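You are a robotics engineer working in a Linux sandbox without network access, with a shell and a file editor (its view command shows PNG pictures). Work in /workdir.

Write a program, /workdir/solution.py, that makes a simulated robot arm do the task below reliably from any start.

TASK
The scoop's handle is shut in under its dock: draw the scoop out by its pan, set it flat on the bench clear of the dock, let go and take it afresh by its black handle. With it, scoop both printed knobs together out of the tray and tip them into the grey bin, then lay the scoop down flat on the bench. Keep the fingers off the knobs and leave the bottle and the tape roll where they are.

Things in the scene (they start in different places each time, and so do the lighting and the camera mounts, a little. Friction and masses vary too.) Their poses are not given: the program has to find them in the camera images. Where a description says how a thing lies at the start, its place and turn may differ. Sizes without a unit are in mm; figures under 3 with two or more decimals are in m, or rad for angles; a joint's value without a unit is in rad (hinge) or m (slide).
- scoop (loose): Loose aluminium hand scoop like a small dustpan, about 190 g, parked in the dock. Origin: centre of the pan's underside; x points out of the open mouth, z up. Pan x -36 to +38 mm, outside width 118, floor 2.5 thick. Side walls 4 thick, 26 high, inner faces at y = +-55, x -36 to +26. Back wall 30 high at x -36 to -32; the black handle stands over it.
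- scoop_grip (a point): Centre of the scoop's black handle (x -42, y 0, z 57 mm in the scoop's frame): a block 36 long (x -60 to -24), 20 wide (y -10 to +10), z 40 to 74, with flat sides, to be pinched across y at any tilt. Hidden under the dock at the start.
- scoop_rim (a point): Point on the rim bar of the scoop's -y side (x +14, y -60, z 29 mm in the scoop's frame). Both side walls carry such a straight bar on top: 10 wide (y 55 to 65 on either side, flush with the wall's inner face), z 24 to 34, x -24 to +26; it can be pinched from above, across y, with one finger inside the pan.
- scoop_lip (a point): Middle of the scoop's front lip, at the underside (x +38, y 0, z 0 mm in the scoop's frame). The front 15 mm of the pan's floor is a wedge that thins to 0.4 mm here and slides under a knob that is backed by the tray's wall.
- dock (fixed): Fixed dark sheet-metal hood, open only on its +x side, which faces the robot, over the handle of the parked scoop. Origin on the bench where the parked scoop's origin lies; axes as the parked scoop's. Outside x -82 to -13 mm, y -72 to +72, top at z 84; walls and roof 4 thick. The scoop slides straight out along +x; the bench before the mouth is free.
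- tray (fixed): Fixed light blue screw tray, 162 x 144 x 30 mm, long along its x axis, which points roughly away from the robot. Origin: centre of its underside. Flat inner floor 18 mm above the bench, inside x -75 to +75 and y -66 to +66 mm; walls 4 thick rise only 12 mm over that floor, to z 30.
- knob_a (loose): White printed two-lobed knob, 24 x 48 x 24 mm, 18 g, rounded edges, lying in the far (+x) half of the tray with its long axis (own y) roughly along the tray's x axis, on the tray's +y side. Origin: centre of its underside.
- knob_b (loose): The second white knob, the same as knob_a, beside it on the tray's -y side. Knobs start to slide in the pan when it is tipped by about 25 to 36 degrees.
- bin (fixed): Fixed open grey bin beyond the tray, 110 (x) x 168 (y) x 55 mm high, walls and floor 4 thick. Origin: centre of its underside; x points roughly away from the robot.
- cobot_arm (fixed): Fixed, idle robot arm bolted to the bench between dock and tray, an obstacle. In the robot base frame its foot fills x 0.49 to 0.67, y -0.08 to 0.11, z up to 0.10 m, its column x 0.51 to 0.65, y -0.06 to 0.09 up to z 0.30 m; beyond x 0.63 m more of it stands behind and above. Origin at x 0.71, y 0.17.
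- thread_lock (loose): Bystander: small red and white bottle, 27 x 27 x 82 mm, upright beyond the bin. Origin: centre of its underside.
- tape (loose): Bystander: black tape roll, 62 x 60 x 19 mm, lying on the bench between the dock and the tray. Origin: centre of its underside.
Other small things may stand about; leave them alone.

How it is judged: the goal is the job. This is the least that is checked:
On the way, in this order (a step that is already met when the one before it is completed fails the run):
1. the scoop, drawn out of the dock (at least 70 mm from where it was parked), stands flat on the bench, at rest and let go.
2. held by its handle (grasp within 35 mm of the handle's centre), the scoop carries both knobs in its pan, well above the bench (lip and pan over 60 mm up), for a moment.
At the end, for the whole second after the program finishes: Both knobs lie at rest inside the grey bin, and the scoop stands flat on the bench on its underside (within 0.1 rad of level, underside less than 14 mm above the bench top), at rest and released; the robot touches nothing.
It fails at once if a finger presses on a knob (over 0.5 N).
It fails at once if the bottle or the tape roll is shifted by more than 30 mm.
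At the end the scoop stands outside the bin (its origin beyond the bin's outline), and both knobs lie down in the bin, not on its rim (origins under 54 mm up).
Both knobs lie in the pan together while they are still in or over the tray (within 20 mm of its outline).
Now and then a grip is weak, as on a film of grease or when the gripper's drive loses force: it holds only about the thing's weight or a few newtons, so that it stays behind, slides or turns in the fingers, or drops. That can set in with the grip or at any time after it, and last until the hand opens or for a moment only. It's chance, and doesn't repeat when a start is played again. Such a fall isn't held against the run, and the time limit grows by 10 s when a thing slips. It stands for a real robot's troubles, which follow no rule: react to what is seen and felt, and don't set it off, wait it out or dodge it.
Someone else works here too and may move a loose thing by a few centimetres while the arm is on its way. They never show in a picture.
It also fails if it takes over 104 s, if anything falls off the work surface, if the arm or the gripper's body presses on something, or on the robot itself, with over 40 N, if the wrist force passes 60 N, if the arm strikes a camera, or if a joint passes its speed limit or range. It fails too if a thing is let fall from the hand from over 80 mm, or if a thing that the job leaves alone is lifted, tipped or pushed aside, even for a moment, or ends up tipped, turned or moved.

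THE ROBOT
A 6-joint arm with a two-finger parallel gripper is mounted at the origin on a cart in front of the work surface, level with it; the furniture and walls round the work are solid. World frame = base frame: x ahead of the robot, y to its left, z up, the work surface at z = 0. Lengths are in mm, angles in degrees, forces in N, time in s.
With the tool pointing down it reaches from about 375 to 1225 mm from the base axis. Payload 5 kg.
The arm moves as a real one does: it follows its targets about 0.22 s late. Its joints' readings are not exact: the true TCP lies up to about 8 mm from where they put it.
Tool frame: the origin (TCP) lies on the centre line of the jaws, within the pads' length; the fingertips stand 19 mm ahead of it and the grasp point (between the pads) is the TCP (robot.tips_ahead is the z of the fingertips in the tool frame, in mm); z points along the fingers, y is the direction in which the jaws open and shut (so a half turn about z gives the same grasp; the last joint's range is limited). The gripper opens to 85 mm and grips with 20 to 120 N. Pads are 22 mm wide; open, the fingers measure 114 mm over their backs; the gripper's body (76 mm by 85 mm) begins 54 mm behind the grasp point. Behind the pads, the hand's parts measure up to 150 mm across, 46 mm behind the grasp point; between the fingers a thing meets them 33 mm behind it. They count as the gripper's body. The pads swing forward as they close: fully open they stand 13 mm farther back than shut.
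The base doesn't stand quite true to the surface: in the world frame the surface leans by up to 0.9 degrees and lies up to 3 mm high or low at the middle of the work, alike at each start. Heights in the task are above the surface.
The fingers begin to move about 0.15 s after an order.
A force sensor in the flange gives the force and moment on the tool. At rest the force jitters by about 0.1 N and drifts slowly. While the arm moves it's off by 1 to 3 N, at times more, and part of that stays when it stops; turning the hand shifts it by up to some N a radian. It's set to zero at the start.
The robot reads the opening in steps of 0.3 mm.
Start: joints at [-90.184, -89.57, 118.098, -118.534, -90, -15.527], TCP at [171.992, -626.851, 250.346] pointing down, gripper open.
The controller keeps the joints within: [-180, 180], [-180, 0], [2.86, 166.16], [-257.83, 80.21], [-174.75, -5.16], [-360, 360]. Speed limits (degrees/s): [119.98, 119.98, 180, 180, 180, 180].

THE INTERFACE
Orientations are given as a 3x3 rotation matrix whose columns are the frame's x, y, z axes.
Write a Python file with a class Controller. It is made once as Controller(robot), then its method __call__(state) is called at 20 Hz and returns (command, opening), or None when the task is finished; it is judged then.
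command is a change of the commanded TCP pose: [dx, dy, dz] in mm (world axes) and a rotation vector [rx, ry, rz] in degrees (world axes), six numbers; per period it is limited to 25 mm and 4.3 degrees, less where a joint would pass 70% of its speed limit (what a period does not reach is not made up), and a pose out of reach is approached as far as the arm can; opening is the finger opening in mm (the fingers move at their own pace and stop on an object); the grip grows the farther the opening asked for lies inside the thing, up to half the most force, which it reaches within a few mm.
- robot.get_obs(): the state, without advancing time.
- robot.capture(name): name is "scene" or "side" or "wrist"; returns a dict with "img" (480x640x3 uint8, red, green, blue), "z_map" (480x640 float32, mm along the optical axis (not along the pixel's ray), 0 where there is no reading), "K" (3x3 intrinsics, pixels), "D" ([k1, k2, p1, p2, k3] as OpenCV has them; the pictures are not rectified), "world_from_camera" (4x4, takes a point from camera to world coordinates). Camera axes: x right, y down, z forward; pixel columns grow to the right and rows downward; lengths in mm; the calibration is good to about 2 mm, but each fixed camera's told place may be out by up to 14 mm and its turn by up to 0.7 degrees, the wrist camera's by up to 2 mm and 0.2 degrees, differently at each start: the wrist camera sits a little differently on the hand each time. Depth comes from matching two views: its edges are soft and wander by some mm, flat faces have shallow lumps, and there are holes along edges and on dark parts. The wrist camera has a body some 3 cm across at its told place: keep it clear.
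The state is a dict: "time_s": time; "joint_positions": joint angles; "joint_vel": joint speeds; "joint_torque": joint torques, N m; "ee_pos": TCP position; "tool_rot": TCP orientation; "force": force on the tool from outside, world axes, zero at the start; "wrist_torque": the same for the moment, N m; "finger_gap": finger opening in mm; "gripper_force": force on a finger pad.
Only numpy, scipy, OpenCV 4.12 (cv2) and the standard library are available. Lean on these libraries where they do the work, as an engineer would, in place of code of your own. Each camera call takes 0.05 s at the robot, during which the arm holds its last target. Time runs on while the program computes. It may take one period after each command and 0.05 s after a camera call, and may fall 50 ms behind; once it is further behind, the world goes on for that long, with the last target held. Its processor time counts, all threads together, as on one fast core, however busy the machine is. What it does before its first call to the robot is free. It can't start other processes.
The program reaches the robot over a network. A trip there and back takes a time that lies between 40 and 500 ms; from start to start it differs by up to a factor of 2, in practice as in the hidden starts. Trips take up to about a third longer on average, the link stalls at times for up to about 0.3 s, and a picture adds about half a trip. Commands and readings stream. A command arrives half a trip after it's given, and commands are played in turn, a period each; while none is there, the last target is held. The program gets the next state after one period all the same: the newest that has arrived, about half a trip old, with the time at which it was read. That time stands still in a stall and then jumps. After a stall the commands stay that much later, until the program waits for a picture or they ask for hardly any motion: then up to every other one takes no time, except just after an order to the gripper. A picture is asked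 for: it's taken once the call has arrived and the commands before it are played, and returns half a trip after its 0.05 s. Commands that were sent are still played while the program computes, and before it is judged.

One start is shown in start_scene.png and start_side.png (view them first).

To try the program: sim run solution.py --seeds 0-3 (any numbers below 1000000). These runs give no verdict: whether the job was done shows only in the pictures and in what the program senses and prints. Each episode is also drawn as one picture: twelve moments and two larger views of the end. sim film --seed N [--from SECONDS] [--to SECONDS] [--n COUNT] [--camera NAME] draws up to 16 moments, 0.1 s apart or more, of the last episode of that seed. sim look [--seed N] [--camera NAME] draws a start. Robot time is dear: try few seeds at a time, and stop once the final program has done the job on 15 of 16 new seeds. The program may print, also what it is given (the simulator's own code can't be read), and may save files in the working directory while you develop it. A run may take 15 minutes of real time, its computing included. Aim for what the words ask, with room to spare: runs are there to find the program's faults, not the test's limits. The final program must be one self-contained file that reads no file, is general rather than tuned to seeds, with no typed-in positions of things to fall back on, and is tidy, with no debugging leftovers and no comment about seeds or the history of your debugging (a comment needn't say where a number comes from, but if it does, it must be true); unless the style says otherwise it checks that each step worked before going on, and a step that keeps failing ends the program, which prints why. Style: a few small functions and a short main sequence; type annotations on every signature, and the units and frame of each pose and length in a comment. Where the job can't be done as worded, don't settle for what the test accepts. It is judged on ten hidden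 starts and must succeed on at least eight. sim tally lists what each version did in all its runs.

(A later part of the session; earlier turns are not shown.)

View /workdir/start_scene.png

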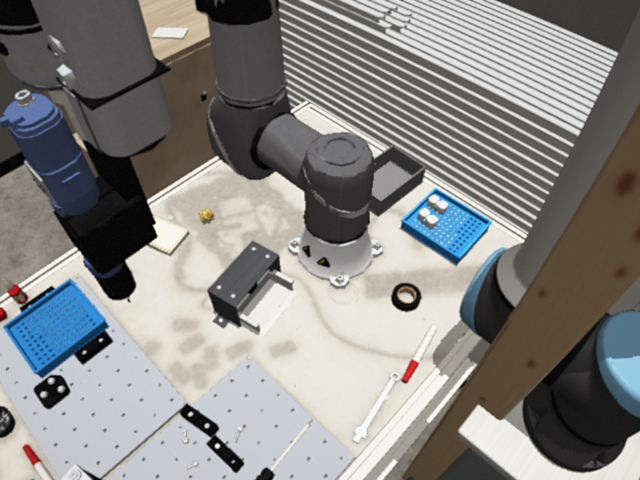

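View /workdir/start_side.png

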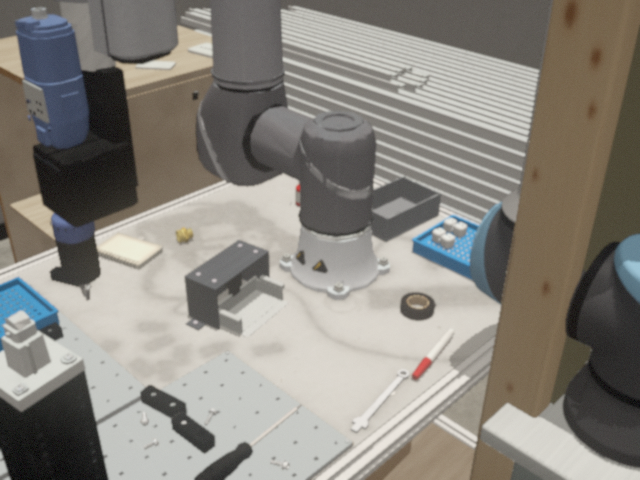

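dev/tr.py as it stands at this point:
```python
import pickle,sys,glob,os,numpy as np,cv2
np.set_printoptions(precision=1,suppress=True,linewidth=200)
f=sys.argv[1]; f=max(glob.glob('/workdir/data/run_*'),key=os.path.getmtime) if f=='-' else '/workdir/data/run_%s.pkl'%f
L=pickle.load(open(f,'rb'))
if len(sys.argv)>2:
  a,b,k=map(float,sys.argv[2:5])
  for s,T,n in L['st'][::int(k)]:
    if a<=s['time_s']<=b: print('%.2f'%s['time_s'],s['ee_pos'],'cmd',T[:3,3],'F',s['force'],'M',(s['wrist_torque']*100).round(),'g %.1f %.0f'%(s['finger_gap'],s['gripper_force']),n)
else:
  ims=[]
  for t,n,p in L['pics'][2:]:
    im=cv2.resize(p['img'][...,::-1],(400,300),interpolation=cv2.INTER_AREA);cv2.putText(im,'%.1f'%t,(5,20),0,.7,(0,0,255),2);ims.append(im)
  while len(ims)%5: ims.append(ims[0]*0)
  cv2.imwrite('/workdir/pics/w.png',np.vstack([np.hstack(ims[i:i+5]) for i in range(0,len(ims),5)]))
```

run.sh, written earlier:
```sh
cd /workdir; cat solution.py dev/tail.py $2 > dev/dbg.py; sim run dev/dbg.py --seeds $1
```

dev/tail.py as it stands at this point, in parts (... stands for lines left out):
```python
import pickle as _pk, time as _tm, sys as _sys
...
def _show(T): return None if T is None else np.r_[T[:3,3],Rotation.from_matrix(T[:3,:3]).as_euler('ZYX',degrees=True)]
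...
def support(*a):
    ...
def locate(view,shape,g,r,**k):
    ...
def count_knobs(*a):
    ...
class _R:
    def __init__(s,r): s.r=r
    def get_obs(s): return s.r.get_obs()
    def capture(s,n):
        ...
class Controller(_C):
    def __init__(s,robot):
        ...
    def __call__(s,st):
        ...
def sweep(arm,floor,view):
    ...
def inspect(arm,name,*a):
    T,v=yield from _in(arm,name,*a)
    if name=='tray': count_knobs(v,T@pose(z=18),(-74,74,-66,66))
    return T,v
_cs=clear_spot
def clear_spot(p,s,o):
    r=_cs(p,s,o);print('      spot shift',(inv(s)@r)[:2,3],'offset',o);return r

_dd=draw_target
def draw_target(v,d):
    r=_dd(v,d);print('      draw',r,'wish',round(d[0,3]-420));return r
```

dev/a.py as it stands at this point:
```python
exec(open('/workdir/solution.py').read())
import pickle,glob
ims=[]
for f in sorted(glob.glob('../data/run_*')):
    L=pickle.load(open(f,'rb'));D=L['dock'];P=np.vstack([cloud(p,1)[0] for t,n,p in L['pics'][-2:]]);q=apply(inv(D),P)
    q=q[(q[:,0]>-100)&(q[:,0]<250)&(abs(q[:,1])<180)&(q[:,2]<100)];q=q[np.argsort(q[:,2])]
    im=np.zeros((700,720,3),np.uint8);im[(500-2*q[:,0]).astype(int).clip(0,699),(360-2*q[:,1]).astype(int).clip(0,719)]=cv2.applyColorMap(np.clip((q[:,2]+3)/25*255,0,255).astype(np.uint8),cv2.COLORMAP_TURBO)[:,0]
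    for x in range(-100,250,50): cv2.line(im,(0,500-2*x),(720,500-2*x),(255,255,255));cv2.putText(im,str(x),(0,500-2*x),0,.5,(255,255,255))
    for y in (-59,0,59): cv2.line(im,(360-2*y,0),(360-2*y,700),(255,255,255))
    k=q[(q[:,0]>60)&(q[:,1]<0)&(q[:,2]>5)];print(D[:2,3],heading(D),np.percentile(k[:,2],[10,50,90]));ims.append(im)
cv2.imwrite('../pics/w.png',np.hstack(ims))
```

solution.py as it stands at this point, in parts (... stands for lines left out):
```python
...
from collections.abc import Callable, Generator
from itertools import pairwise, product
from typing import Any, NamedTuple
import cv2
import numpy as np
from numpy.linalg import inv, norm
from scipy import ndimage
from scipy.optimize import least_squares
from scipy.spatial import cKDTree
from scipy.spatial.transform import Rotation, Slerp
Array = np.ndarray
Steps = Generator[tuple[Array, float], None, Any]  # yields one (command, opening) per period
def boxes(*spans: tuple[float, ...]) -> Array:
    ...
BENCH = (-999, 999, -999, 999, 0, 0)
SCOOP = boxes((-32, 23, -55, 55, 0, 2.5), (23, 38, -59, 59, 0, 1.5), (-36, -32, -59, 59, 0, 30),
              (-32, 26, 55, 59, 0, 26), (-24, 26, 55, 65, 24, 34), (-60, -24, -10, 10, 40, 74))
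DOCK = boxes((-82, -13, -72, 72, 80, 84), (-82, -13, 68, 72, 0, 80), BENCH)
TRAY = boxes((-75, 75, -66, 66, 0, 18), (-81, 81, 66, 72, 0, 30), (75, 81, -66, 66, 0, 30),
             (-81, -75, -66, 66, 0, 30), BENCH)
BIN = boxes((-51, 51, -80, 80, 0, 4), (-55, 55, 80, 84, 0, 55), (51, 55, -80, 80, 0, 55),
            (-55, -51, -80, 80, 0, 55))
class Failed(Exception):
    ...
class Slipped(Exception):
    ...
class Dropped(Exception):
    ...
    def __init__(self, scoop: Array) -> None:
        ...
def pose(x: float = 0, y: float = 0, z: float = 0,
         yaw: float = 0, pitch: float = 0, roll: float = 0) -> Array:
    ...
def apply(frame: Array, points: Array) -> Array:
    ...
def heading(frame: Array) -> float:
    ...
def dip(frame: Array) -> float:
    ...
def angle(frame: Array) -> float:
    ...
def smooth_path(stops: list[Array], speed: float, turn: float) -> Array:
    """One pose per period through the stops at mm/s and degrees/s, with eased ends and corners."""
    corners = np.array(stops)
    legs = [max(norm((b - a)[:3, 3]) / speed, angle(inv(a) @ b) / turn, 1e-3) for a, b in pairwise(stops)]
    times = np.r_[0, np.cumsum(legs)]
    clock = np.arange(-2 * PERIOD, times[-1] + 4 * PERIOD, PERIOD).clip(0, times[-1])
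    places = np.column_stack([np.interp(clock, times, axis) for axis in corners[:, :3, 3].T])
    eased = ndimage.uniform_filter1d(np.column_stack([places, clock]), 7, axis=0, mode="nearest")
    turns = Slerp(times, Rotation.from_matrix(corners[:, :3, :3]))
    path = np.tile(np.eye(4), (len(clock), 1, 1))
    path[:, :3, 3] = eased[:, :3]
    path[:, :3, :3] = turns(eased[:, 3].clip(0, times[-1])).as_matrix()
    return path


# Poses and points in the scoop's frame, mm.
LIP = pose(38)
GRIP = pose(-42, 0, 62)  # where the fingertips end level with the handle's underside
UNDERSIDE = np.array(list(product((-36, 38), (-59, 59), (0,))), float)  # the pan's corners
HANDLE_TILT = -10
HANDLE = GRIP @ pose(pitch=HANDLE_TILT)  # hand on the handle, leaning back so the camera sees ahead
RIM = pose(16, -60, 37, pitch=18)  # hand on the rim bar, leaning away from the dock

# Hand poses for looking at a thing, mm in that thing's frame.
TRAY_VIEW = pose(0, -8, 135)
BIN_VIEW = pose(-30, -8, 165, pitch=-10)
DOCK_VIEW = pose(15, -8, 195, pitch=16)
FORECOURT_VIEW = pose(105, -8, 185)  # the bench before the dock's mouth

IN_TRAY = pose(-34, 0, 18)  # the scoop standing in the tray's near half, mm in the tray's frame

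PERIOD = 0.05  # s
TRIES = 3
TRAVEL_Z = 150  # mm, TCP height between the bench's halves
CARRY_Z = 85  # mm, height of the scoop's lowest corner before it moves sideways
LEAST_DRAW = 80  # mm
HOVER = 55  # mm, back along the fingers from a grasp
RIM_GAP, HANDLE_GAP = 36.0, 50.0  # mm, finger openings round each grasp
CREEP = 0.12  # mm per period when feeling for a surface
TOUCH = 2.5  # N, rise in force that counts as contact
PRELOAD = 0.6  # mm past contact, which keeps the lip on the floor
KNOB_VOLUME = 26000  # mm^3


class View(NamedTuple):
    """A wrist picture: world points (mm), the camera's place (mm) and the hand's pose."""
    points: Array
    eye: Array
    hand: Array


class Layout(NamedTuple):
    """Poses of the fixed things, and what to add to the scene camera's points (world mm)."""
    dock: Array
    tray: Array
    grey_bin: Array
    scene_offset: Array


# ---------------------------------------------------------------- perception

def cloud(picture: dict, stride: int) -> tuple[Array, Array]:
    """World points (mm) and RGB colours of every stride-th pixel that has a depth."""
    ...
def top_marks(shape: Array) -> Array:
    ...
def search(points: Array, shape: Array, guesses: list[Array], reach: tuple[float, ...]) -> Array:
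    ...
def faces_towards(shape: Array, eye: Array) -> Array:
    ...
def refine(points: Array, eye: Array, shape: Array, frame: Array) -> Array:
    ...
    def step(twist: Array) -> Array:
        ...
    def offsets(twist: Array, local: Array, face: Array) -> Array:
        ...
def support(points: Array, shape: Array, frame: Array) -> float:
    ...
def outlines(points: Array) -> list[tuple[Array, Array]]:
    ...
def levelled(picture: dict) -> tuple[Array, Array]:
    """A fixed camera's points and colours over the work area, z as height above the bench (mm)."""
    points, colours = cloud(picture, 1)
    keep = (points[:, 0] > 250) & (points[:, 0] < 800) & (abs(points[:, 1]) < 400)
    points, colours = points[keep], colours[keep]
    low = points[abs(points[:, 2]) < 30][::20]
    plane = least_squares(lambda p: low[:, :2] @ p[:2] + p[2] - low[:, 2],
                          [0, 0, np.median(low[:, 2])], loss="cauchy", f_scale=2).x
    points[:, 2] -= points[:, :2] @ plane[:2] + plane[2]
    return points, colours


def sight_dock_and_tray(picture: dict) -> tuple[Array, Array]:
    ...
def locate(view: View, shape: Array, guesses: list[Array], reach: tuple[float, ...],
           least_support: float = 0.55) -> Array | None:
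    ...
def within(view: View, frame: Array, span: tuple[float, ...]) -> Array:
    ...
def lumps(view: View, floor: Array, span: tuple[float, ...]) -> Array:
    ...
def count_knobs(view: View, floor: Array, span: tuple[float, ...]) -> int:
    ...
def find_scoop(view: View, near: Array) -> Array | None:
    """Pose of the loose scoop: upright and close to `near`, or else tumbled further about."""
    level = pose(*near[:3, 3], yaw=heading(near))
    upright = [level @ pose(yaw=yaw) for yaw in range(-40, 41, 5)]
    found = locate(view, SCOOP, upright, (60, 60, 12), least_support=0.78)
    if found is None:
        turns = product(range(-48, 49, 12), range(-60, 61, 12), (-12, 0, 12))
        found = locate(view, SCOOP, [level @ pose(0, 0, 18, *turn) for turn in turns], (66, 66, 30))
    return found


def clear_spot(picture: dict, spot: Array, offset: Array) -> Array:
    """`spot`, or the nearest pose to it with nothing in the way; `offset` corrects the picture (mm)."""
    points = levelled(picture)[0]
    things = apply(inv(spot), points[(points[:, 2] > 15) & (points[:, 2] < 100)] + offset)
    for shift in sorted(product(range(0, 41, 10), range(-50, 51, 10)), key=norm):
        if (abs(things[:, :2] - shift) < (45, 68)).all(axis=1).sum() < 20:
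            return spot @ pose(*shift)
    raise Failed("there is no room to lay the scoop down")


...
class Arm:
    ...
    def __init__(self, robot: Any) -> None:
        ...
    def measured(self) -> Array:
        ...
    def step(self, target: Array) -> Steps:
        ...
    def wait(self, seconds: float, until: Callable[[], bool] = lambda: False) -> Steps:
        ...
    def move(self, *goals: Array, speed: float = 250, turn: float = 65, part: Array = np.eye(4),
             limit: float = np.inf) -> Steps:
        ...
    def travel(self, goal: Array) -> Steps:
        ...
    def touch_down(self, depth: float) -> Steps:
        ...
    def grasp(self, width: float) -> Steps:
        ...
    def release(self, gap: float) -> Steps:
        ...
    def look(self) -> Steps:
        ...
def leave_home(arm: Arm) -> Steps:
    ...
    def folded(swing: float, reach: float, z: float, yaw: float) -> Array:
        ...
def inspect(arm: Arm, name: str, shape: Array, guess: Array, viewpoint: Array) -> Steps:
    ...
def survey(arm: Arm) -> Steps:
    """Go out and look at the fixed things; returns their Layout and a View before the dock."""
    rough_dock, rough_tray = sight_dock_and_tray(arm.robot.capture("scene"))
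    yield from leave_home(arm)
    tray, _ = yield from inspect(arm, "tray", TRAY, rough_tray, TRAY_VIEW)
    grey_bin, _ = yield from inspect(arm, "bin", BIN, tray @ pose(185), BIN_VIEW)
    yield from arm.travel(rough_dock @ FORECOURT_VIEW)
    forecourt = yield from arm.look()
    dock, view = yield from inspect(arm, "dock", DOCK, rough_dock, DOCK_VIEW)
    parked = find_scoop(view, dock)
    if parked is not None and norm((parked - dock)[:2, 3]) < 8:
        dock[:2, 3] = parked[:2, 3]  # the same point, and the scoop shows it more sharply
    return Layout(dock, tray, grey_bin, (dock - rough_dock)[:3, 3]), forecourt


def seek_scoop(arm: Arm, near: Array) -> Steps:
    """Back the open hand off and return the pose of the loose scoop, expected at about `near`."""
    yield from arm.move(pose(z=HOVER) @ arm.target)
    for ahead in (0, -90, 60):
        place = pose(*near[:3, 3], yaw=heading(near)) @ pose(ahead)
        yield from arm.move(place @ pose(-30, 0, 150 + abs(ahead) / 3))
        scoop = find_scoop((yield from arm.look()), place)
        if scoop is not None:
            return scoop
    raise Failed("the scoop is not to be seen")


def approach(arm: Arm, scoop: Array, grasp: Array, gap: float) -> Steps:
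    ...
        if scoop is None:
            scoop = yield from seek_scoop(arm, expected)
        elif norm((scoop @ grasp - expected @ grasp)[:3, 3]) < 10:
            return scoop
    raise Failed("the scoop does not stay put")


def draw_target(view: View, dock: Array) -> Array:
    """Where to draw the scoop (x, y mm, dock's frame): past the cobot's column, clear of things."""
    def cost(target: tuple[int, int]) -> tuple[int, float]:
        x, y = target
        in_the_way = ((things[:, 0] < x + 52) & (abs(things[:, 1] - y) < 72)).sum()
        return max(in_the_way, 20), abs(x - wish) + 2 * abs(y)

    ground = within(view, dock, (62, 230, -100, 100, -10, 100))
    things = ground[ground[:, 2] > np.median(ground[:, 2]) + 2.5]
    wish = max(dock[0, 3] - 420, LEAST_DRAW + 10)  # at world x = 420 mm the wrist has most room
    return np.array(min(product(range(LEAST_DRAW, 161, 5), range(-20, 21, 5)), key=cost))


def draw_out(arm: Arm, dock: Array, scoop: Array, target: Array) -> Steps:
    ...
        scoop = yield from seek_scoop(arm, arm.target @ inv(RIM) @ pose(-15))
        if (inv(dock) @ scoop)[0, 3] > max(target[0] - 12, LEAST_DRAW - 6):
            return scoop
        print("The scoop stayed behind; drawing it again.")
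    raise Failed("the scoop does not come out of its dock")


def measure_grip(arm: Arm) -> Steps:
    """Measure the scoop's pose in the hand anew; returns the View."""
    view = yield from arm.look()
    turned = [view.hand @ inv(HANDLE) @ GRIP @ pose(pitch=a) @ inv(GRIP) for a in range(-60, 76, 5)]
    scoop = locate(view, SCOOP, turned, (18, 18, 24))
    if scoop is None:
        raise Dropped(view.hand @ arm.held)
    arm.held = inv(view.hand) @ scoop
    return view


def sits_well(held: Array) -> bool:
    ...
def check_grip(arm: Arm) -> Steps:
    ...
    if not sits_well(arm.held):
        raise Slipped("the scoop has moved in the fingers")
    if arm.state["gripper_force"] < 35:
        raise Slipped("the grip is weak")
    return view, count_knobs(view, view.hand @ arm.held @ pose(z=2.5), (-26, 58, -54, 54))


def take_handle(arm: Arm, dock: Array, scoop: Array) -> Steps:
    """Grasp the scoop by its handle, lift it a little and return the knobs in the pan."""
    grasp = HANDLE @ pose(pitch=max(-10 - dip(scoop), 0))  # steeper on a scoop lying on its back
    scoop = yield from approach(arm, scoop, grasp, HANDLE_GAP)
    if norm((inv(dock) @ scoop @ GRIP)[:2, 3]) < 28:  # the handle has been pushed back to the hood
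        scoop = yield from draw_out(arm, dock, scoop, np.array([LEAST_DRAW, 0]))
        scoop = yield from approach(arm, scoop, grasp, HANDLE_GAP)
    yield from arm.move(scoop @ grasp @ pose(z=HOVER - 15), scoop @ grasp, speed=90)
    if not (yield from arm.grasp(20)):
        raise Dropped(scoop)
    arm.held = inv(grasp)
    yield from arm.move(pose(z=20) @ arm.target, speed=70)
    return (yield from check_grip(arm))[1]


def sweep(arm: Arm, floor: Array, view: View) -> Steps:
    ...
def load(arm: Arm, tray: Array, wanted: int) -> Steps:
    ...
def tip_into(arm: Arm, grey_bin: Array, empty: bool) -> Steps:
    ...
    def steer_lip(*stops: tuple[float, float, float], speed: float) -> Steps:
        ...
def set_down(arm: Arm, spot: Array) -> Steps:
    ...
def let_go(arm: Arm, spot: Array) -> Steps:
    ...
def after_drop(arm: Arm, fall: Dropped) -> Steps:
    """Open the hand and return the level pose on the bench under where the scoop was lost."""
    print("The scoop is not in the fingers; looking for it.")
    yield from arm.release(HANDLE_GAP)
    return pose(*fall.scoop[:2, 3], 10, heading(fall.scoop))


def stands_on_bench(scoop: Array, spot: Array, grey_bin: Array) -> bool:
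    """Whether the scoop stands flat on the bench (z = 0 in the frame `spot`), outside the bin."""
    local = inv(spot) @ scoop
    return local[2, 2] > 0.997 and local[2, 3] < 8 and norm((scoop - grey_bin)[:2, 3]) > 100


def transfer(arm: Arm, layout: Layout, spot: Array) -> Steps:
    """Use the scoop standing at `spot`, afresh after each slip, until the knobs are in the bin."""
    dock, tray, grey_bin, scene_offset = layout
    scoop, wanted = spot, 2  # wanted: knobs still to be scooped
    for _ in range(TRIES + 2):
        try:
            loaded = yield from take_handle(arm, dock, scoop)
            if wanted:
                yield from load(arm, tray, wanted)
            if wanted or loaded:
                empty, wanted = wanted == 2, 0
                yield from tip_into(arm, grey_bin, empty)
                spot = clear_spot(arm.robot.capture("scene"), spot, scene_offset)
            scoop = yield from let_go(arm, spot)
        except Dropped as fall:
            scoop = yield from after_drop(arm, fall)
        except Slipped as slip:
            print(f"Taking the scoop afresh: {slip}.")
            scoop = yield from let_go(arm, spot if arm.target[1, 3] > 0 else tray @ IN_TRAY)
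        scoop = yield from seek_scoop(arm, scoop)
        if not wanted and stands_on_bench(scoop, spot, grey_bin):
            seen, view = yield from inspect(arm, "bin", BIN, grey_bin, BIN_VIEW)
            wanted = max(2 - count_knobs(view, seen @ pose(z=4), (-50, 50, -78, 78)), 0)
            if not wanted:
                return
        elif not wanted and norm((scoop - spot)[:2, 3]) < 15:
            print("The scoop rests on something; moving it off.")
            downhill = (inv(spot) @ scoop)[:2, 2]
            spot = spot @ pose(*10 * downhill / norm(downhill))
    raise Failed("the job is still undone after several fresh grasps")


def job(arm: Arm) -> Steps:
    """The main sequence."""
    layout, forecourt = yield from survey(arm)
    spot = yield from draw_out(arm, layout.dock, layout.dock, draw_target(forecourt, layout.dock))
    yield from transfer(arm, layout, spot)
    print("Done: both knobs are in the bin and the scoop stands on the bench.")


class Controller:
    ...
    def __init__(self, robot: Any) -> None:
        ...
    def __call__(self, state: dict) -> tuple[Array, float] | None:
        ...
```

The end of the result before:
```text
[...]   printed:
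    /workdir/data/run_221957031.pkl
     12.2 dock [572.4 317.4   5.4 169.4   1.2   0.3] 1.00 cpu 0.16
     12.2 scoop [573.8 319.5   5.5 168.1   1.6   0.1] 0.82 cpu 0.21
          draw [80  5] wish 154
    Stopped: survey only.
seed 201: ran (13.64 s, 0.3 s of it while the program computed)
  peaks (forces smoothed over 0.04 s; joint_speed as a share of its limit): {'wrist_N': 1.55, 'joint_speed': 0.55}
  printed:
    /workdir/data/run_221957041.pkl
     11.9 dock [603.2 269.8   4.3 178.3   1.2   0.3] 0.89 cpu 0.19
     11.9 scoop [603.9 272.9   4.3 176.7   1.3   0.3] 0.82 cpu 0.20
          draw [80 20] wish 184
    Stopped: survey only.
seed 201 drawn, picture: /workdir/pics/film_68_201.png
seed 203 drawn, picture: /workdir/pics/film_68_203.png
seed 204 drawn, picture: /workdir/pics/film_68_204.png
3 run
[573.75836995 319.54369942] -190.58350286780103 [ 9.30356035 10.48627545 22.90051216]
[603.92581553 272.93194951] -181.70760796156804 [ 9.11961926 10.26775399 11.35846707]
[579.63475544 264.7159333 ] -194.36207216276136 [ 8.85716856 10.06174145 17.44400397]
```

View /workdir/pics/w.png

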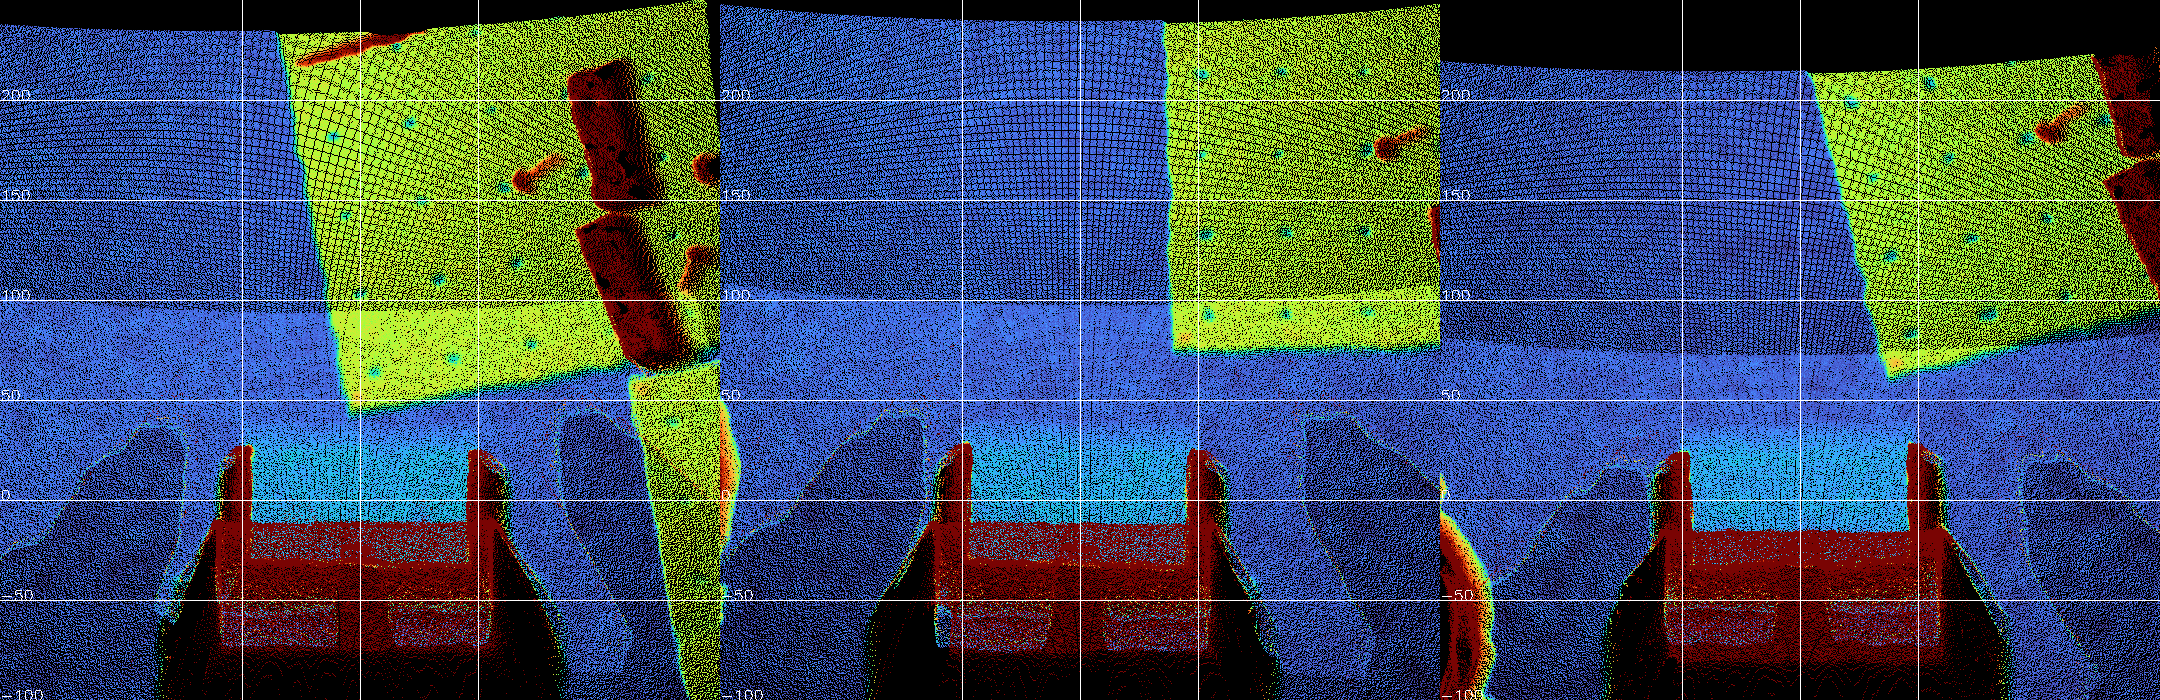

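```bash
cd /workdir; cp solution.py dev/v2.py; python3 - <<'E'
s=open('solution.py').read()
def rep(a,b):
    global s
    assert a in s,a
    s=s.replace(a,b)
def between(a,b,new):
    global s
    s=s[:s.index(a)]+new+s[s.index(b):]
rep("(abs(points[:, 1]) < 400)","(abs(points[:, 1]) < 470)")
rep('''
PERIOD = 0.05''','''
# Scoop poses that take the handle out from under the roof, mm in the dock's frame: level, or with
# the lip raised about the pan's back edge, to pass between the roof and a low thing at the mouth.
LEVEL_EXIT = [pose(58, 0, 1.5)]
SLOPED_EXIT = [pose(drawn - 36, 0, lift, pitch=-slope) @ pose(36)
               for drawn, lift, slope in ((2, 2, 9), (12, 2.5, 15), (34, 2.5, 15), (80, 15, 15))]

PERIOD = 0.05''')
rep('''    """Poses of the fixed things, and what to add to the scene camera's points (world mm)."""
    dock: Array
    tray: Array
    grey_bin: Array
    scene_offset: Array
''','''    """What the first look round has found."""
    dock: Array  # pose
    tray: Array  # pose
    grey_bin: Array  # pose
    way_out: list[Array]  # scoop poses from the dock to a free spot, mm in the dock's frame
    scene_offset: Array  # to add to the scene camera's points, world mm
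''')
rep('''returns their Layout and a View before the dock."""''','''returns their Layout."""''')
rep('''    if parked is not None and norm((parked - dock)[:2, 3]) < 8:
''','''    if parked is None:
        raise Failed("the scoop is not at its dock")
    if norm((parked - dock)[:2, 3]) < 8:
''')
rep("    return Layout(dock, tray, grey_bin, (dock - rough_dock)[:3, 3]), forecourt\n","    return Layout(dock, tray, grey_bin, plan_way_out(forecourt, dock, parked), (dock - rough_dock)[:3, 3])\n")
between("def draw_target","def measure_grip",'''def draw_out(arm: Arm, layout: Layout, scoop: Array) -> Steps:
    """Pull the scoop by its rim along the way out, let go and return the pose it stands at."""
    *way, goal = layout.way_out
    scoop = yield from approach(arm, scoop, RIM, RIM_GAP)
    _, y, z = (inv(layout.dock) @ scoop)[:3, 3]
    dock = layout.dock @ pose(0, np.clip(y, -6, 6), z)  # as it is seen from close by
    for attempt in range(TRIES + 1):
        if attempt:
            print("The scoop stayed behind; drawing it again.")
            scoop = yield from approach(arm, scoop, RIM, RIM_GAP)
        yield from arm.move(scoop @ RIM @ pose(z=HOVER - 15), scoop @ RIM, speed=90)
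        if (yield from arm.grasp(10)):
            ahead = [dock @ stop for stop in way if stop[0, 3] > (inv(dock) @ scoop)[0, 3]]
            yield from arm.move(pose(z=1.5) @ scoop, *ahead, dock @ goal,
                                speed=60, turn=25, part=inv(RIM), limit=25)
            yield from arm.wait(0.25)
        yield from arm.release(RIM_GAP)
        scoop = yield from seek_scoop(arm, arm.target @ inv(RIM) @ pose(-15))
        if (inv(dock) @ scoop)[0, 3] > max(goal[0, 3] - 12, LEAST_DRAW - 6) and is_flat(scoop, dock):
            return scoop
    raise Failed("the scoop does not come out of its dock")


''')
rep("def clear_spot",'''def is_flat(scoop: Array, bench: Array) -> bool:
    """Whether the scoop stands flat on the bench, which is z = 0 in the frame `bench`."""
    local = inv(bench) @ scoop
    return local[2, 2] > np.cos(np.radians(3)) and local[2, 3] < 8


def plan_way_out(view: View, dock: Array, parked: Array) -> list[Array]:
    """Scoop poses (mm, dock's frame) from the dock, over what is in the way, down to a free spot."""
    def crowding(x0: float, x1: float, y0: float, y1: float) -> int:
        """How many points stand off the bench in a span, less a few strays."""
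        return max(((things > (x0, y0)) & (things < (x1, y1))).all(axis=1).sum() - 20, 0)

    def cost(spot: tuple[int, int]) -> tuple[int, float]:
        x, y = spot
        return crowding(x - 45, x + 52, y - 72, y + 72), abs(x - wish) + abs(y)

    ground = within(view, dock, ((inv(dock) @ parked)[0, 3] + 41, 230, -100, 210, -10, 40))
    things = ground[ground[:, 2] > np.percentile(ground[:, 2], 30) + 3, :2]
    wish = max(dock[0, 3] - 420, LEAST_DRAW + 10)  # at world x = 420 mm the wrist has most room
    sideways = range(-20, max(21, int(dock[1, 3]) - 180), 5)  # not into the cobot's half
    x, y = min(product(range(LEAST_DRAW, 161, 5), sideways), key=cost)
    way = SLOPED_EXIT if crowding(0, 108, -64, 64) else LEVEL_EXIT
    if way is SLOPED_EXIT or crowding(0, x + 45, min(y, 0) - 64, max(y, 0) + 64):
        way = [*way, pose(way[-1][0, 3] + 4, 0, 30), pose(x, y, 30)]
    return [*way, pose(x, y, 1.5), pose(x, y, 0.5)]


def clear_spot''')
between("def stands_on_bench","def transfer",'')
rep("        if not wanted and stands_on_bench(scoop, spot, grey_bin):","        if not wanted and is_flat(scoop, spot) and norm((scoop - grey_bin)[:2, 3]) > 100:")
rep("def take_handle(arm: Arm, dock: Array, scoop: Array)","def take_handle(arm: Arm, layout: Layout, scoop: Array)")
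rep("    if norm((inv(dock) @ scoop @ GRIP)[:2, 3]) < 28:  # the handle has been pushed back to the hood","    if norm((inv(layout.dock) @ scoop @ GRIP)[:2, 3]) < 28:  # it has been pushed back to the dock")
rep("draw_out(arm, dock, scoop, np.array([LEAST_DRAW, 0]))","draw_out(arm, layout, scoop)")
rep("    dock, tray, grey_bin, scene_offset = layout\n","    tray, grey_bin = layout.tray, layout.grey_bin\n")
rep("take_handle(arm, dock, scoop)","take_handle(arm, layout, scoop)")
rep('"scene"), spot, scene_offset)','"scene"), spot, layout.scene_offset)')
rep('''    layout, forecourt = yield from survey(arm)
    spot = yield from draw_out(arm, layout.dock, layout.dock, draw_target(forecourt, layout.dock))
''','''    layout = yield from survey(arm)
    spot = yield from draw_out(arm, layout, layout.dock)
''')
open('solution.py','w').write(s)
t=open('dev/tail.py').read()
t=t[:t.index("_dd=draw_target")]+'''_dd=plan_way_out
def plan_way_out(*a):
    r=_dd(*a);print('      way',[tuple(p[:3,3].round().tolist()) for p in r]);return r
'''
open('dev/tail.py','w').write(t)
E
cd dev; cat > a.py <<'E'
exec(open('/workdir/solution.py').read())
import pickle,glob,kin
for f in sorted(glob.glob('../data/run_*'))+sorted(glob.glob('/tmp/run_*')):
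    L=pickle.load(open(f,'rb'));P=[p for t,n,p in L['pics']]
    V=lambda p:View(cloud(p,2)[0],p['world_from_camera'][:3,3],None)
    rd,_=sight_dock_and_tray(P[1]);i=[k for k,p in enumerate(P) if k>1 and p['world_from_camera'][1,3]>0][0]
    D=locate(V(P[i+1]),DOCK,[rd@pose(yaw=a) for a in range(-20,21,4)],(66,66,12));S=find_scoop(V(P[i+1]),D);D[:2,3]=S[:2,3]
    w=plan_way_out(V(P[i]),D,S);print(D[:2,3].round(),[tuple(p[:3,3].round().tolist()) for p in w])
Q=cloud(P[1],3)[0];Q=Q[(Q[:,0]>480)&(Q[:,0]<900)&(Q[:,1]>-130)&(Q[:,1]<500)&(Q[:,2]>110)]
def clr(H):
    C=kin.caps(kin.ik(H[:3,3],-H[:3,2]));return min((round(np.linalg.norm(kin.seg(c)[:,None]-Q[None],axis=2).min()-c[2]),k) for k,c in C.items())
for d in [(574,320,169),(604,273,178),(580,265,166),(610,255,180),(610,235,168),(560,240,166),(620,330,170)]:
    D=pose(d[0],d[1],5,d[2]);print(d,[clr(D@s@RIM) for s in SLOPED_EXIT],'views',clr(D@DOCK_VIEW),clr(D@pose(25,0,180)),clr(D@pose(-45,0,180)))
E
python3 a.py
```

```text
[574. 320.] [(2.0, 0.0, 8.0), (11.0, 0.0, 12.0), (33.0, 0.0, 12.0), (79.0, 0.0, 24.0), (83.0, 0.0, 30.0), (155.0, 110.0, 30.0), (155.0, 110.0, 2.0), (155.0, 110.0, 0.0)]
[604. 273.] [(2.0, 0.0, 8.0), (11.0, 0.0, 12.0), (33.0, 0.0, 12.0), (79.0, 0.0, 24.0), (83.0, 0.0, 30.0), (160.0, 30.0, 30.0), (160.0, 30.0, 2.0), (160.0, 30.0, 0.0)]
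[580. 265.] [(2.0, 0.0, 8.0), (11.0, 0.0, 12.0), (33.0, 0.0, 12.0), (79.0, 0.0, 24.0), (83.0, 0.0, 30.0), (160.0, 65.0, 30.0), (160.0, 65.0, 2.0), (160.0, 65.0, 0.0)]
[433. 180.] [(58.0, 0.0, 2.0), (80.0, -20.0, 2.0), (80.0, -20.0, 0.0)]
[585. 248.] [(2.0, 0.0, 8.0), (11.0, 0.0, 12.0), (33.0, 0.0, 12.0), (79.0, 0.0, 24.0), (83.0, 0.0, 30.0), (160.0, 20.0, 30.0), (160.0, 20.0, 2.0), (160.0, 20.0, 0.0)]
[454. 213.] [(58.0, 0.0, 2.0), (90.0, 0.0, 2.0), (90.0, 0.0, 0.0)]
(574, 320, 169) [(103, 'w1'), (95, 'w1'), (107, 'w1'), (138, 'w1')] views (104, 'w3') (44, 'w3') (-24, 'w3')
(604, 273, 178) [(63, 'w1'), (57, 'w1'), (69, 'w1'), (99, 'w1')] views (81, 'w3') (21, 'w3') (-32, 'w3')
(580, 265, 166) [(69, 'w1'), (61, 'w1'), (75, 'w1'), (109, 'w1')] views (99, 'w3') (43, 'w3') (-4, 'w3')
(610, 255, 180) [(51, 'w1'), (45, 'w1'), (57, 'w1'), (89, 'w1')] views (81, 'w2') (25, 'w3') (-20, 'w3')
(610, 235, 168) [(40, 'w1'), (31, 'w1'), (45, 'w1'), (80, 'w1')] views (78, 'w2') (34, 'w3') (8, 'w3')
(560, 240, 166) [(72, 'w1'), (61, 'w1'), (77, 'w1'), (113, 'w1')] views (122, 'w3') (72, 'w3') (28, 'w3')
(620, 330, 170) [(88, 'w3'), (76, 'w3'), (96, 'w1'), (117, 'w3')] views (60, 'w3') (0, 'w3') (-45, 'w2')
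```

```bash
cd /workdir; python3 - <<'E'
s=open('solution.py').read()
a=s.index("    for ahead in (0, -90, 60):");b=s.index("        if scoop is not None:\n            return scoop\n    raise Failed(\"the scoop is not to be seen\")")
s=s[:a]+'''    level = pose(*near[:3, 3], yaw=heading(near))
    for ahead in (0, -90, 60):  # mm; the hand leans to look there and so keeps off the cobot
        yield from arm.move(level @ pose(ahead / 3 - 30, 0, 150 + abs(ahead) / 4, pitch=-ahead / 5))
        scoop = find_scoop((yield from arm.look()), level @ pose(ahead))
'''+s[b:]
open('solution.py','w').write(s)
E
rm data/run_*; sh dev/run.sh 203,204 | grep -v "tray\|bin \[\|knobs [0-9]\|strip"; echo "PLAN=[('draw_out/move',48,30,12)]" | cat dev/inject.py - > dev/i5.py; sh dev/run.sh 201 dev/i5.py | grep -v "tray\|bin \[\|knobs [0-9]\|strip"; sim film --seed 204 --from 15 --to 22 --n 12 --camera wrist; cd dev; for f in $(ls -tr ../data/run_* | head -2 | grep -o '[0-9]*'); do python3 tr.py $f 13 25 5 | grep "draw_out/\(move\|wait\|grasp\)"; echo; done
```

```text
seed 203: ran (62.85 s, 1.24 s of it while the program computed)
  peaks (forces smoothed over 0.04 s; joint_speed as a share of its limit): {'wrist_N': 35.86, 'joint_speed': 0.55}
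  printed:
    /workdir/data/run_222121478.pkl
     13.6 dock [583.3 266.1   3.7 165.4   1.2   0.2] 1.00 cpu 0.22
     13.6 scoop [579.5 264.6   3.6 167.6   1.1   0.2] 0.85 cpu 0.24
          way [(2.0, 0.0, 8.0), (11.0, 0.0, 12.0), (33.0, 0.0, 12.0), (79.0, 0.0, 24.0), (83.0, 0.0, 30.0), (155.0, 65.0, 30.0), (155.0, 65.0, 2.0), (155.0, 65.0, 0.0)]
     15.3 scoop [579.2 264.8   3.  167.4   1.3   0. ] 0.86 cpu 0.22
     24.7 scoop [414.8 241.1   0.5 165.1   1.1   0.3] 0.94 cpu 0.20
     26.2 scoop [414.3 240.6   0.2 165.5   1.3   0.4] 0.96 cpu 0.22
          spot shift [-0. -0.] offset [-15.9   3.1   3.7]
     56.8 scoop [415.2 241.    0.6 165.5   1.3   0.3] 0.96 cpu 0.21
    Done: both knobs are in the bin and the scoop stands on the bench.
seed 204: ran (60.23 s, 1.17 s of it while the program computed)
  peaks (forces smoothed over 0.04 s; joint_speed as a share of its limit): {'wrist_N': 6.32, 'joint_speed': 0.56}
  printed:
    /workdir/data/run_222121480.pkl
     12.2 dock [572.4 317.7   5.3 169.3   1.3   0.3] 1.00 cpu 0.19
     12.2 scoop [573.9 319.5   5.5 168.2   1.5   0.2] 0.82 cpu 0.23
          way [(2.0, 0.0, 8.0), (11.0, 0.0, 12.0), (33.0, 0.0, 12.0), (79.0, 0.0, 24.0), (83.0, 0.0, 30.0), (155.0, 110.0, 30.0), (155.0, 110.0, 2.0), (155.0, 110.0, 0.0)]
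     13.8 scoop [573.1 321.1   4.5 168.4   1.6   0.1] 0.85 cpu 0.22
     23.4 scoop [402.5 239.3   2.6 169.    1.3   0.5] 0.93 cpu 0.22
     24.8 scoop [402.  239.5   2.1 169.6   1.3   0.4] 0.94 cpu 0.21
     31.7 held [-0.8  0.5 -2.7  0.1  4.5  0. ] 0.93
     39.7 held [-0.9  0.4 -2.7  0.1  4.4  0. ] 0.93
     46.4 held [-0.8  0.3 -2.7  0.3  4.5 -0. ] 0.93
          spot shift [0. 0.] offset [6.4 7.5 5.3]
     50.6 held [-0.7  0.4 -2.7  0.2  4.5  0. ] 0.93
     54.5 scoop [402.4 239.3   2.7 168.9   1.3   0.4] 0.94 cpu 0.20
    Done: both knobs are in the bin and the scoop stands on the bench.
seed 203 drawn, picture: /workdir/pics/film_70_203.png
seed 204 drawn, picture: /workdir/pics/film_70_204.png
2 run
seed 201: ran (68.92 s, 1.45 s of it while the program computed)
  peaks (forces smoothed over 0.04 s; joint_speed as a share of its limit): {'wrist_N': 7.76, 'joint_speed': 0.56}
  printed:
    /workdir/data/run_222260448.pkl
     11.9 dock [603.2 269.8   4.3 178.3   1.2   0.3] 0.89 cpu 0.18
     11.9 scoop [603.9 272.9   4.3 176.7   1.3   0.3] 0.82 cpu 0.20
          way [(2.0, 0.0, 8.0), (11.0, 0.0, 12.0), (33.0, 0.0, 12.0), (79.0, 0.0, 24.0), (83.0, 0.0, 30.0), (160.0, 30.0, 30.0), (160.0, 30.0, 2.0), (160.0, 30.0, 0.0)]
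     13.4 scoop [603.2 273.2   3.8 176.8   1.2   0.1] 0.82 cpu 0.20
     16.8 INJECT draw_out/move 12
     22.3 scoop None 0.36 cpu 0.19
     22.3 scoop None 0.43 cpu 0.93
     23.8 scoop [554.6 275.3   9.9 179.1  -8.8   0.3] 0.93 cpu 0.20
    The scoop stayed behind; drawing it again.
     25.1 scoop [553.3 275.5   9.3 178.8  -8.8   0.3] 0.85 cpu 0.21
     32.7 scoop [443.1 247.3   1.4 178.3   1.3   0.5] 0.96 cpu 0.21
     34.1 scoop [442.5 247.3   1.1 178.1   1.3   0.6] 0.96 cpu 0.19
          spot shift [0. 0.] offset [ 8.6 -0.7  4.3]
     63.3 scoop [443.1 247.6   1.5 178.2   1.3   0.5] 0.96 cpu 0.22
    Done: both knobs are in the bin and the scoop stands on the bench.
seed 201 drawn, picture: /workdir/pics/film_71_201.png
1 run
picture: /workdir/pics/part_5_204.png
14.21 [550.7 385.3  93.7] cmd [552.6 385.6  87.4] F [0.9 0.1 0.3] M [17. 60. -2.] g 36.0 0 draw_out/move
14.47 [551.7 385.5  90.7] cmd [559.  385.2  67.9] F [0.7 0.  0.7] M [17. 61. -2.] g 36.0 0 draw_out/move
14.72 [556.4 385.5  76.3] cmd [565.9 383.8  48.1] F [ 0.4 -0.3  0.6] M [18. 61. -1.] g 36.0 0 draw_out/move
14.97 [563.1 384.4  56.6] cmd [568.4 383.3  40.9] F [0.9 0.  0.8] M [17. 61. -2.] g 36.0 0 draw_out/move
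15.22 [567.3 383.5  44. ] cmd [568.4 383.3  40.9] F [0.8 0.7 0.5] M [20. 62. -1.] g 36.0 0 draw_out/grasp/wait
15.45 [568.3 383.3  41.3] cmd [568.4 383.3  40.9] F [0.8 0.4 0.1] M [19. 62. -0.] g 26.3 0 draw_out/grasp/wait
15.70 [568.6 383.4  41.2] cmd [568.4 383.3  41.2] F [-0.7  0.1  5.1] M [-5. 60. -8.] g 8.3 61 draw_out/move
15.95 [568.6 383.4  41.2] cmd [569.9 383.   45.1] F [0.8 0.3 2.3] M [11. 42. -0.] g 8.3 61 draw_out/move
16.21 [568.9 383.1  42.8] cmd [571.4 382.7  50.6] F [ 0.6 -0.3 -0.3] M [13. 66. -2.] g 8.3 60 draw_out/move
16.47 [571.1 382.8  47.6] cmd [566.5 383.6  54.8] F [ 0.6  0.2 -1.4] M [17. 46.  1.] g 8.3 60 draw_out/move
16.72 [569.2 383.2  52.5] cmd [552.5 386.2  55.3] F [ 1.4 -0.  -0.7] M [13. 13.  0.] g 8.3 60 draw_out/move
16.97 [558.9 385.   54.8] cmd [538.  389.   57.1] F [ 1.4  0.  -1.3] M [19. 13. -1.] g 8.3 60 draw_out/move
17.22 [544.7 387.7  56. ] cmd [523.7 391.7  60.7] F [ 1.3  0.7 -1.7] M [22. 14. -1.] g 8.3 60 draw_out/move
17.47 [530.4 390.4  59. ] cmd [509.4 394.4  64.3] F [ 0.5 -0.1 -1.6] M [21. 15. -1.] g 8.3 60 draw_out/move
17.71 [516.5 393.   62.4] cmd [498.8 396.4  67.1] F [ 1.   0.5 -2. ] M [22. 15. -1.] g 8.3 60 draw_out/move
17.91 [506.5 394.9  65.1] cmd [492.6 397.6  68.3] F [ 1.2 -0.1 -1.9] M [20. 13. -0.] g 8.3 60 draw_out/move
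18.22 [496.3 396.8  67.2] cmd [485.4 396.8  68.6] F [ 0.8  0.6 -2. ] M [26. 42. -2.] g 8.3 60 draw_out/move
18.47 [492.9 397.5  67.9] cmd [476.5 387.9  68.9] F [ 1.2  0.3 -1.7] M [28. 50. -1.] g 8.3 60 draw_out/move
18.72 [486.1 396.3  68.1] cmd [466.1 377.1  68.8] F [ 0.9  0.1 -2.2] M [36. 77. -0.] g 8.3 60 draw_out/move
18.97 [477.2 388.6  68.6] cmd [455.7 366.3  68.7] F [ 0.5  0.7 -1.4] M [37. 79.  0.] g 8.3 60 draw_out/move
19.20 [467.7 378.9  68.7] cmd [445.3 355.5  68.6] F [ 0.9 -0.3 -2. ] M [34. 81. -2.] g 8.3 60 draw_out/move
19.47 [456.7 367.4  68.6] cmd [434.9 344.7  68.4] F [ 1.3  0.4 -2.2] M [34. 81. -1.] g 8.3 60 draw_out/move
19.71 [446.6 357.   68.4] cmd [424.5 333.9  68.3] F [ 1.3  0.4 -2.1] M [34. 81. -1.] g 8.3 60 draw_out/move
19.97 [435.8 345.8  68.3] cmd [414.  323.1  68.2] F [ 1.2  0.1 -1.6] M [35. 80. -1.] g 8.3 60 draw_out/move
20.21 [425.8 335.3  68.2] cmd [403.6 312.3  68.1] F [ 1.4 -0.4 -1.8] M [34. 80. -1.] g 8.3 60 draw_out/move
20.46 [415.4 324.5  68.1] cmd [396.5 304.7  63.5] F [ 0.9  0.6 -1.7] M [35. 79. -0.] g 8.3 60 draw_out/move
20.72 [404.7 313.5  67.9] cmd [395.9 303.8  49.7] F [ 1.5  0.4 -1.9] M [34. 81. -1.] g 8.3 60 draw_out/move
20.96 [397.8 306.2  63.5] cmd [396.1 303.7  39.5] F [ 0.5  0.5 -1.2] M [33. 80. -2.] g 8.3 60 draw_out/move
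21.21 [396.  304.   51.4] cmd [396.1 303.7  38.5] F [ 0.8  0.3 -1.8] M [35. 82. -1.] g 8.3 60 draw_out/wait

15.81 [560.9 331.7  92.1] cmd [562.5 330.7  82.6] F [ 2.   3.1 -0. ] M [12. 69. -3.] g 36.0 0 draw_out/move
16.07 [561.4 331.5  89.6] cmd [568.3 328.8  61.7] F [ 2.1  4.3 -0.2] M [10. 69. -4.] g 36.0 0 draw_out/move
16.32 [564.2 330.2  76.9] cmd [574.5 327.4  43.8] F [1.7 3.7 0. ] M [ 7. 72. -4.] g 36.0 0 draw_out/move
16.57 [569.9 328.5  57.7] cmd [575.9 327.1  39.6] F [ 1.8  3.9 -0.2] M [ 7. 70. -3.] g 36.0 0 draw_out/grasp/wait
16.68 [572.6 327.9  49.7] cmd [575.9 327.1  39.6] F [ 1.2  4.2 -0.4] M [ 7. 68. -4.] g 36.0 0 draw_out/grasp/wait
17.05 [575.7 327.1  40.1] cmd [575.9 327.1  39.6] F [ 2.   3.8 -0.2] M [ 6. 69. -4.] g 36.0 0 draw_out/grasp/wait
17.32 [576.  327.1  39.8] cmd [575.9 327.1  39.6] F [2.4 4.2 1.6] M [ 5. 63. -3.] g 8.3 61 draw_out/grasp/wait
17.57 [576.1 327.1  39.8] cmd [576.2 327.1  40.9] F [1.2 3.9 2.8] M [-6. 63. -6.] g 8.3 61 draw_out/move
17.82 [575.9 327.1  39.7] cmd [579.9 326.6  46.2] F [ 2.2  3.7 -0.9] M [ 7. 69.  0.] g 10.0 7 draw_out/move
18.07 [576.9 327.   41.9] cmd [580.1 326.8  51.4] F [ 2.2  4.4 -0.4] M [11. 71. -0.] g 10.0 7 draw_out/move
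18.32 [580.3 326.7  46.7] cmd [570.9 329.2  53.9] F [ 1.3  4.1 -1.6] M [ 2. 39.  0.] g 8.3 64 draw_out/move
18.57 [578.5 327.3  51.5] cmd [556.6 332.9  54.4] F [ 1.9  3.5 -1.8] M [-2. 14.  1.] g 8.3 64 draw_out/move
18.82 [568.1 329.9  53.6] cmd [542.4 336.6  57.3] F [ 2.   3.8 -1.5] M [ 6. 19. -1.] g 8.3 64 draw_out/move
19.05 [555.1 333.3  54.7] cmd [528.3 340.3  60.9] F [ 2.6  3.5 -2. ] M [ 9. 23.  0.] g 8.3 64 draw_out/move
19.32 [539.6 337.3  57.9] cmd [515.3 343.7  64.4] F [ 1.9  3.4 -2.2] M [ 8. 22. -0.] g 8.3 64 draw_out/move
19.57 [525.5 341.   61.5] cmd [506.8 345.9  66.4] F [ 2.3  3.2 -2. ] M [ 8. 23. -0.] g 8.3 64 draw_out/move
19.81 [514.6 343.9  64.5] cmd [501.1 347.4  67.3] F [ 2.3  3.2 -1.8] M [ 9. 23. -0.] g 8.3 64 draw_out/move
20.05 [506.7 346.   65.9] cmd [492.1 345.3  67.6] F [ 1.8  3.7 -2.1] M [14. 47. -2.] g 8.3 64 draw_out/move
20.32 [499.2 347.1  66.7] cmd [479.1 338.6  67.4] F [ 1.9  4.4 -2.1] M [24. 78. -2.] g 8.3 64 draw_out/move
20.57 [489.  343.6  67.2] cmd [465.8 331.7  67.2] F [ 2.3  4.2 -2.2] M [26. 84. -3.] g 8.3 64 draw_out/move
20.81 [477.2 337.6  67.3] cmd [452.4 324.8  67. ] F [ 2.6  3.9 -1.4] M [25. 86. -3.] g 8.3 64 draw_out/move
21.07 [463.  330.3  67.1] cmd [439.1 317.9  66.8] F [ 2.3  3.5 -1.6] M [25. 86. -3.] g 8.3 64 draw_out/move
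21.32 [449.7 323.4  66.9] cmd [425.8 311.   66.6] F [ 1.9  3.7 -2.1] M [25. 85. -3.] g 8.3 64 draw_out/move
21.56 [437.3 317.   66.7] cmd [414.4 305.   64.3] F [ 2.2  3.7 -2. ] M [24. 86. -4.] g 8.3 64 draw_out/move
21.75 [427.1 311.7  66.6] cmd [411.8 303.5  52.5] F [ 2.1  3.6 -1.5] M [25. 86. -3.] g 8.3 64 draw_out/move
22.06 [414.6 305.1  62.4] cmd [412.1 303.3  39.8] F [ 2.1  3.8 -1.9] M [22. 88. -4.] g 8.3 64 draw_out/move
22.31 [412.1 303.6  51. ] cmd [412.1 303.3  36.9] F [ 1.8  3.8 -1.8] M [24. 87. -4.] g 8.3 64 draw_out/wait
```

```bash
cd /workdir; python3 - <<'E'
s=open('solution.py').read()
def rep(a,b):
    global s
    assert a in s,a
    s=s.replace(a,b)
rep('''        way = [*way, pose(way[-1][0, 3] + 4, 0, 30), pose(x, y, 30)]
    return [*way, pose(x, y, 1.5), pose(x, y, 0.5)]
''','''        return [*way, pose(way[-1][0, 3] + 4, 0, 30), pose(x, y, 30)]
    return [*way, pose(x, y, 1.5)]
''')
rep("over what is in the way, down to a free spot.","past what is in the way, to over a free spot.")
rep("# scoop poses from the dock to a free spot","# scoop poses from the dock to over a free spot")
rep('''part=inv(RIM), limit=25)
            yield from arm.wait(0.25)
''','''part=inv(RIM), limit=25)
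            yield from lower_by_rim(arm, dock)
''')
rep("def draw_out",'''def lower_by_rim(arm: Arm, bench: Array) -> Steps:
    """See how the scoop hangs by its rim and lower it onto z = 0 of the frame `bench`."""
    view = yield from arm.look()
    turned = [view.hand @ pose(pitch=a) @ inv(RIM) for a in range(-30, 16, 5)]
    scoop = locate(view, SCOOP, turned, (6, 6, 12), least_support=0.3)  # the far side is out of view
    if scoop is not None:
        height = apply(inv(bench) @ scoop, UNDERSIDE)[:, 2].min()  # mm
        if height > 2:
            yield from arm.move(pose(z=1 - height) @ arm.target, speed=50, limit=15)
            yield from arm.wait(0.25)


def draw_out''')
open('solution.py','w').write(s)
E
rm data/run_*; sh dev/run.sh 203,0,113 | grep -v "tray\|bin \[\|knobs [0-9]\|strip"
```

```text
seed 203: ran (74.51 s, 1.48 s of it while the program computed)
  peaks (forces smoothed over 0.04 s; joint_speed as a share of its limit): {'wrist_N': 8.97, 'joint_speed': 0.56}
  printed:
    /workdir/data/run_222448987.pkl
     13.6 dock [583.6 266.1   3.7 165.5   1.2   0.2] 1.00 cpu 0.20
     13.6 scoop [579.6 264.5   3.5 167.5   1.1   0.2] 0.83 cpu 0.14
          way [(2.0, 0.0, 8.0), (11.0, 0.0, 12.0), (33.0, 0.0, 12.0), (79.0, 0.0, 24.0), (83.0, 0.0, 30.0), (160.0, 65.0, 30.0)]
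     15.2 scoop [579.2 264.8   3.  167.5   1.2   0. ] 0.86 cpu 0.23
     22.2 scoop [408.4 242.9  28.5 165.4   1.2  -0.5] 0.61 cpu 0.17
     25.7 scoop [406.9 241.7   0.4 165.2   1.2   0.3] 0.96 cpu 0.20
     27.2 scoop [406.6 241.7   0.  165.5   1.3   0.5] 0.96 cpu 0.20
     34.5 held [-2.2 -0.4 -5.7 -0.1 11.8 -0. ] 0.94
    Taking the scoop afresh: the scoop has moved in the fingers.
     35.6 held [-2.1 -0.4 -5.7  0.1 11.8  0.1] 0.93
     39.5 scoop [ 409.7 -214.1   23.8   -3.3   -1.2   -1.1] 0.97 cpu 0.28
     40.7 scoop [ 410.  -214.5   23.8   -3.7   -1.    -1. ] 0.96 cpu 0.14
          spot shift [-0. -0.] offset [-15.9   3.1   3.7]
     68.4 scoop [406.9 241.6   0.5 165.4   1.2   0.3] 0.96 cpu 0.21
    Done: both knobs are in the bin and the scoop stands on the bench.
seed 0: ran (64.78 s, 1.54 s of it while the program computed)
  peaks (forces smoothed over 0.04 s; joint_speed as a share of its limit): {'wrist_N': 17.81, 'joint_speed': 0.54}
  printed:
    /workdir/data/run_222449057.pkl
     13.8 dock [588.8 244.3   7.2 173.9   1.2   0.6] 0.93 cpu 0.18
     13.8 scoop [584.7 247.9   7.1 172.5   1.2   0.5] 0.85 cpu 0.19
          way [(2.0, 0.0, 8.0), (11.0, 0.0, 12.0), (33.0, 0.0, 12.0), (79.0, 0.0, 24.0), (83.0, 0.0, 30.0), (160.0, 20.0, 30.0)]
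     15.3 scoop [584.1 249.8   6.5 172.4   1.5   0.4] 0.86 cpu 0.22
     21.8 scoop [423.6 248.3  31.4 173.6   0.8  -0.1] 0.58 cpu 0.18
     25.4 scoop [423.8 246.6   3.7 173.8   1.2   0.7] 0.93 cpu 0.20
     26.9 scoop [423.7 246.7   3.1 173.5   1.3   0.7] 0.93 cpu 0.22
          spot shift [ 0. -0.] offset [9.8 9.4 7.2]
     58.4 scoop [423.5 246.4   3.8 174.    1.3   0.7] 0.93 cpu 0.21
    Done: both knobs are in the bin and the scoop stands on the bench.
seed 113: ran (60.82 s, 1.07 s of it while the program computed)
  peaks (forces smoothed over 0.04 s; joint_speed as a share of its limit): {'wrist_N': 12.61, 'joint_speed': 0.54}
  printed:
    /workdir/data/run_222449233.pkl
     13.7 dock [ 447.8  200.4    4.4 -171.6    0.9    0.5] 0.81 cpu 0.16
     13.7 scoop [ 447.2  203.     4.4 -170.6    1.1    0.7] 0.85 cpu 0.20
          way [(58.0, 0.0, 2.0), (90.0, 0.0, 2.0)]
     15.3 scoop [ 447.   203.8    3.  -170.2    1.     0.5] 0.86 cpu 0.25
     19.7 scoop [ 357.2  191.     1.3 -169.4    1.     0.4] 0.60 cpu 0.19
     22.1 scoop [ 358.5  190.7    3.  -171.5    0.9    0.6] 0.94 cpu 0.20
     23.7 scoop [ 358.3  190.6    2.9 -171.3    1.     0.7] 0.94 cpu 0.18
          spot shift [0. 0.] offset [ 9.  -2.9  4.4]
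     54.8 scoop [ 358.1  191.1    3.1 -171.3    0.8    0.6] 0.93 cpu 0.14
    Done: both knobs are in the bin and the scoop stands on the bench.
seed 0 drawn, picture: /workdir/pics/film_74_0.png
seed 113 drawn, picture: /workdir/pics/film_74_113.png
seed 203 drawn, picture: /workdir/pics/film_74_203.png
3 run
```

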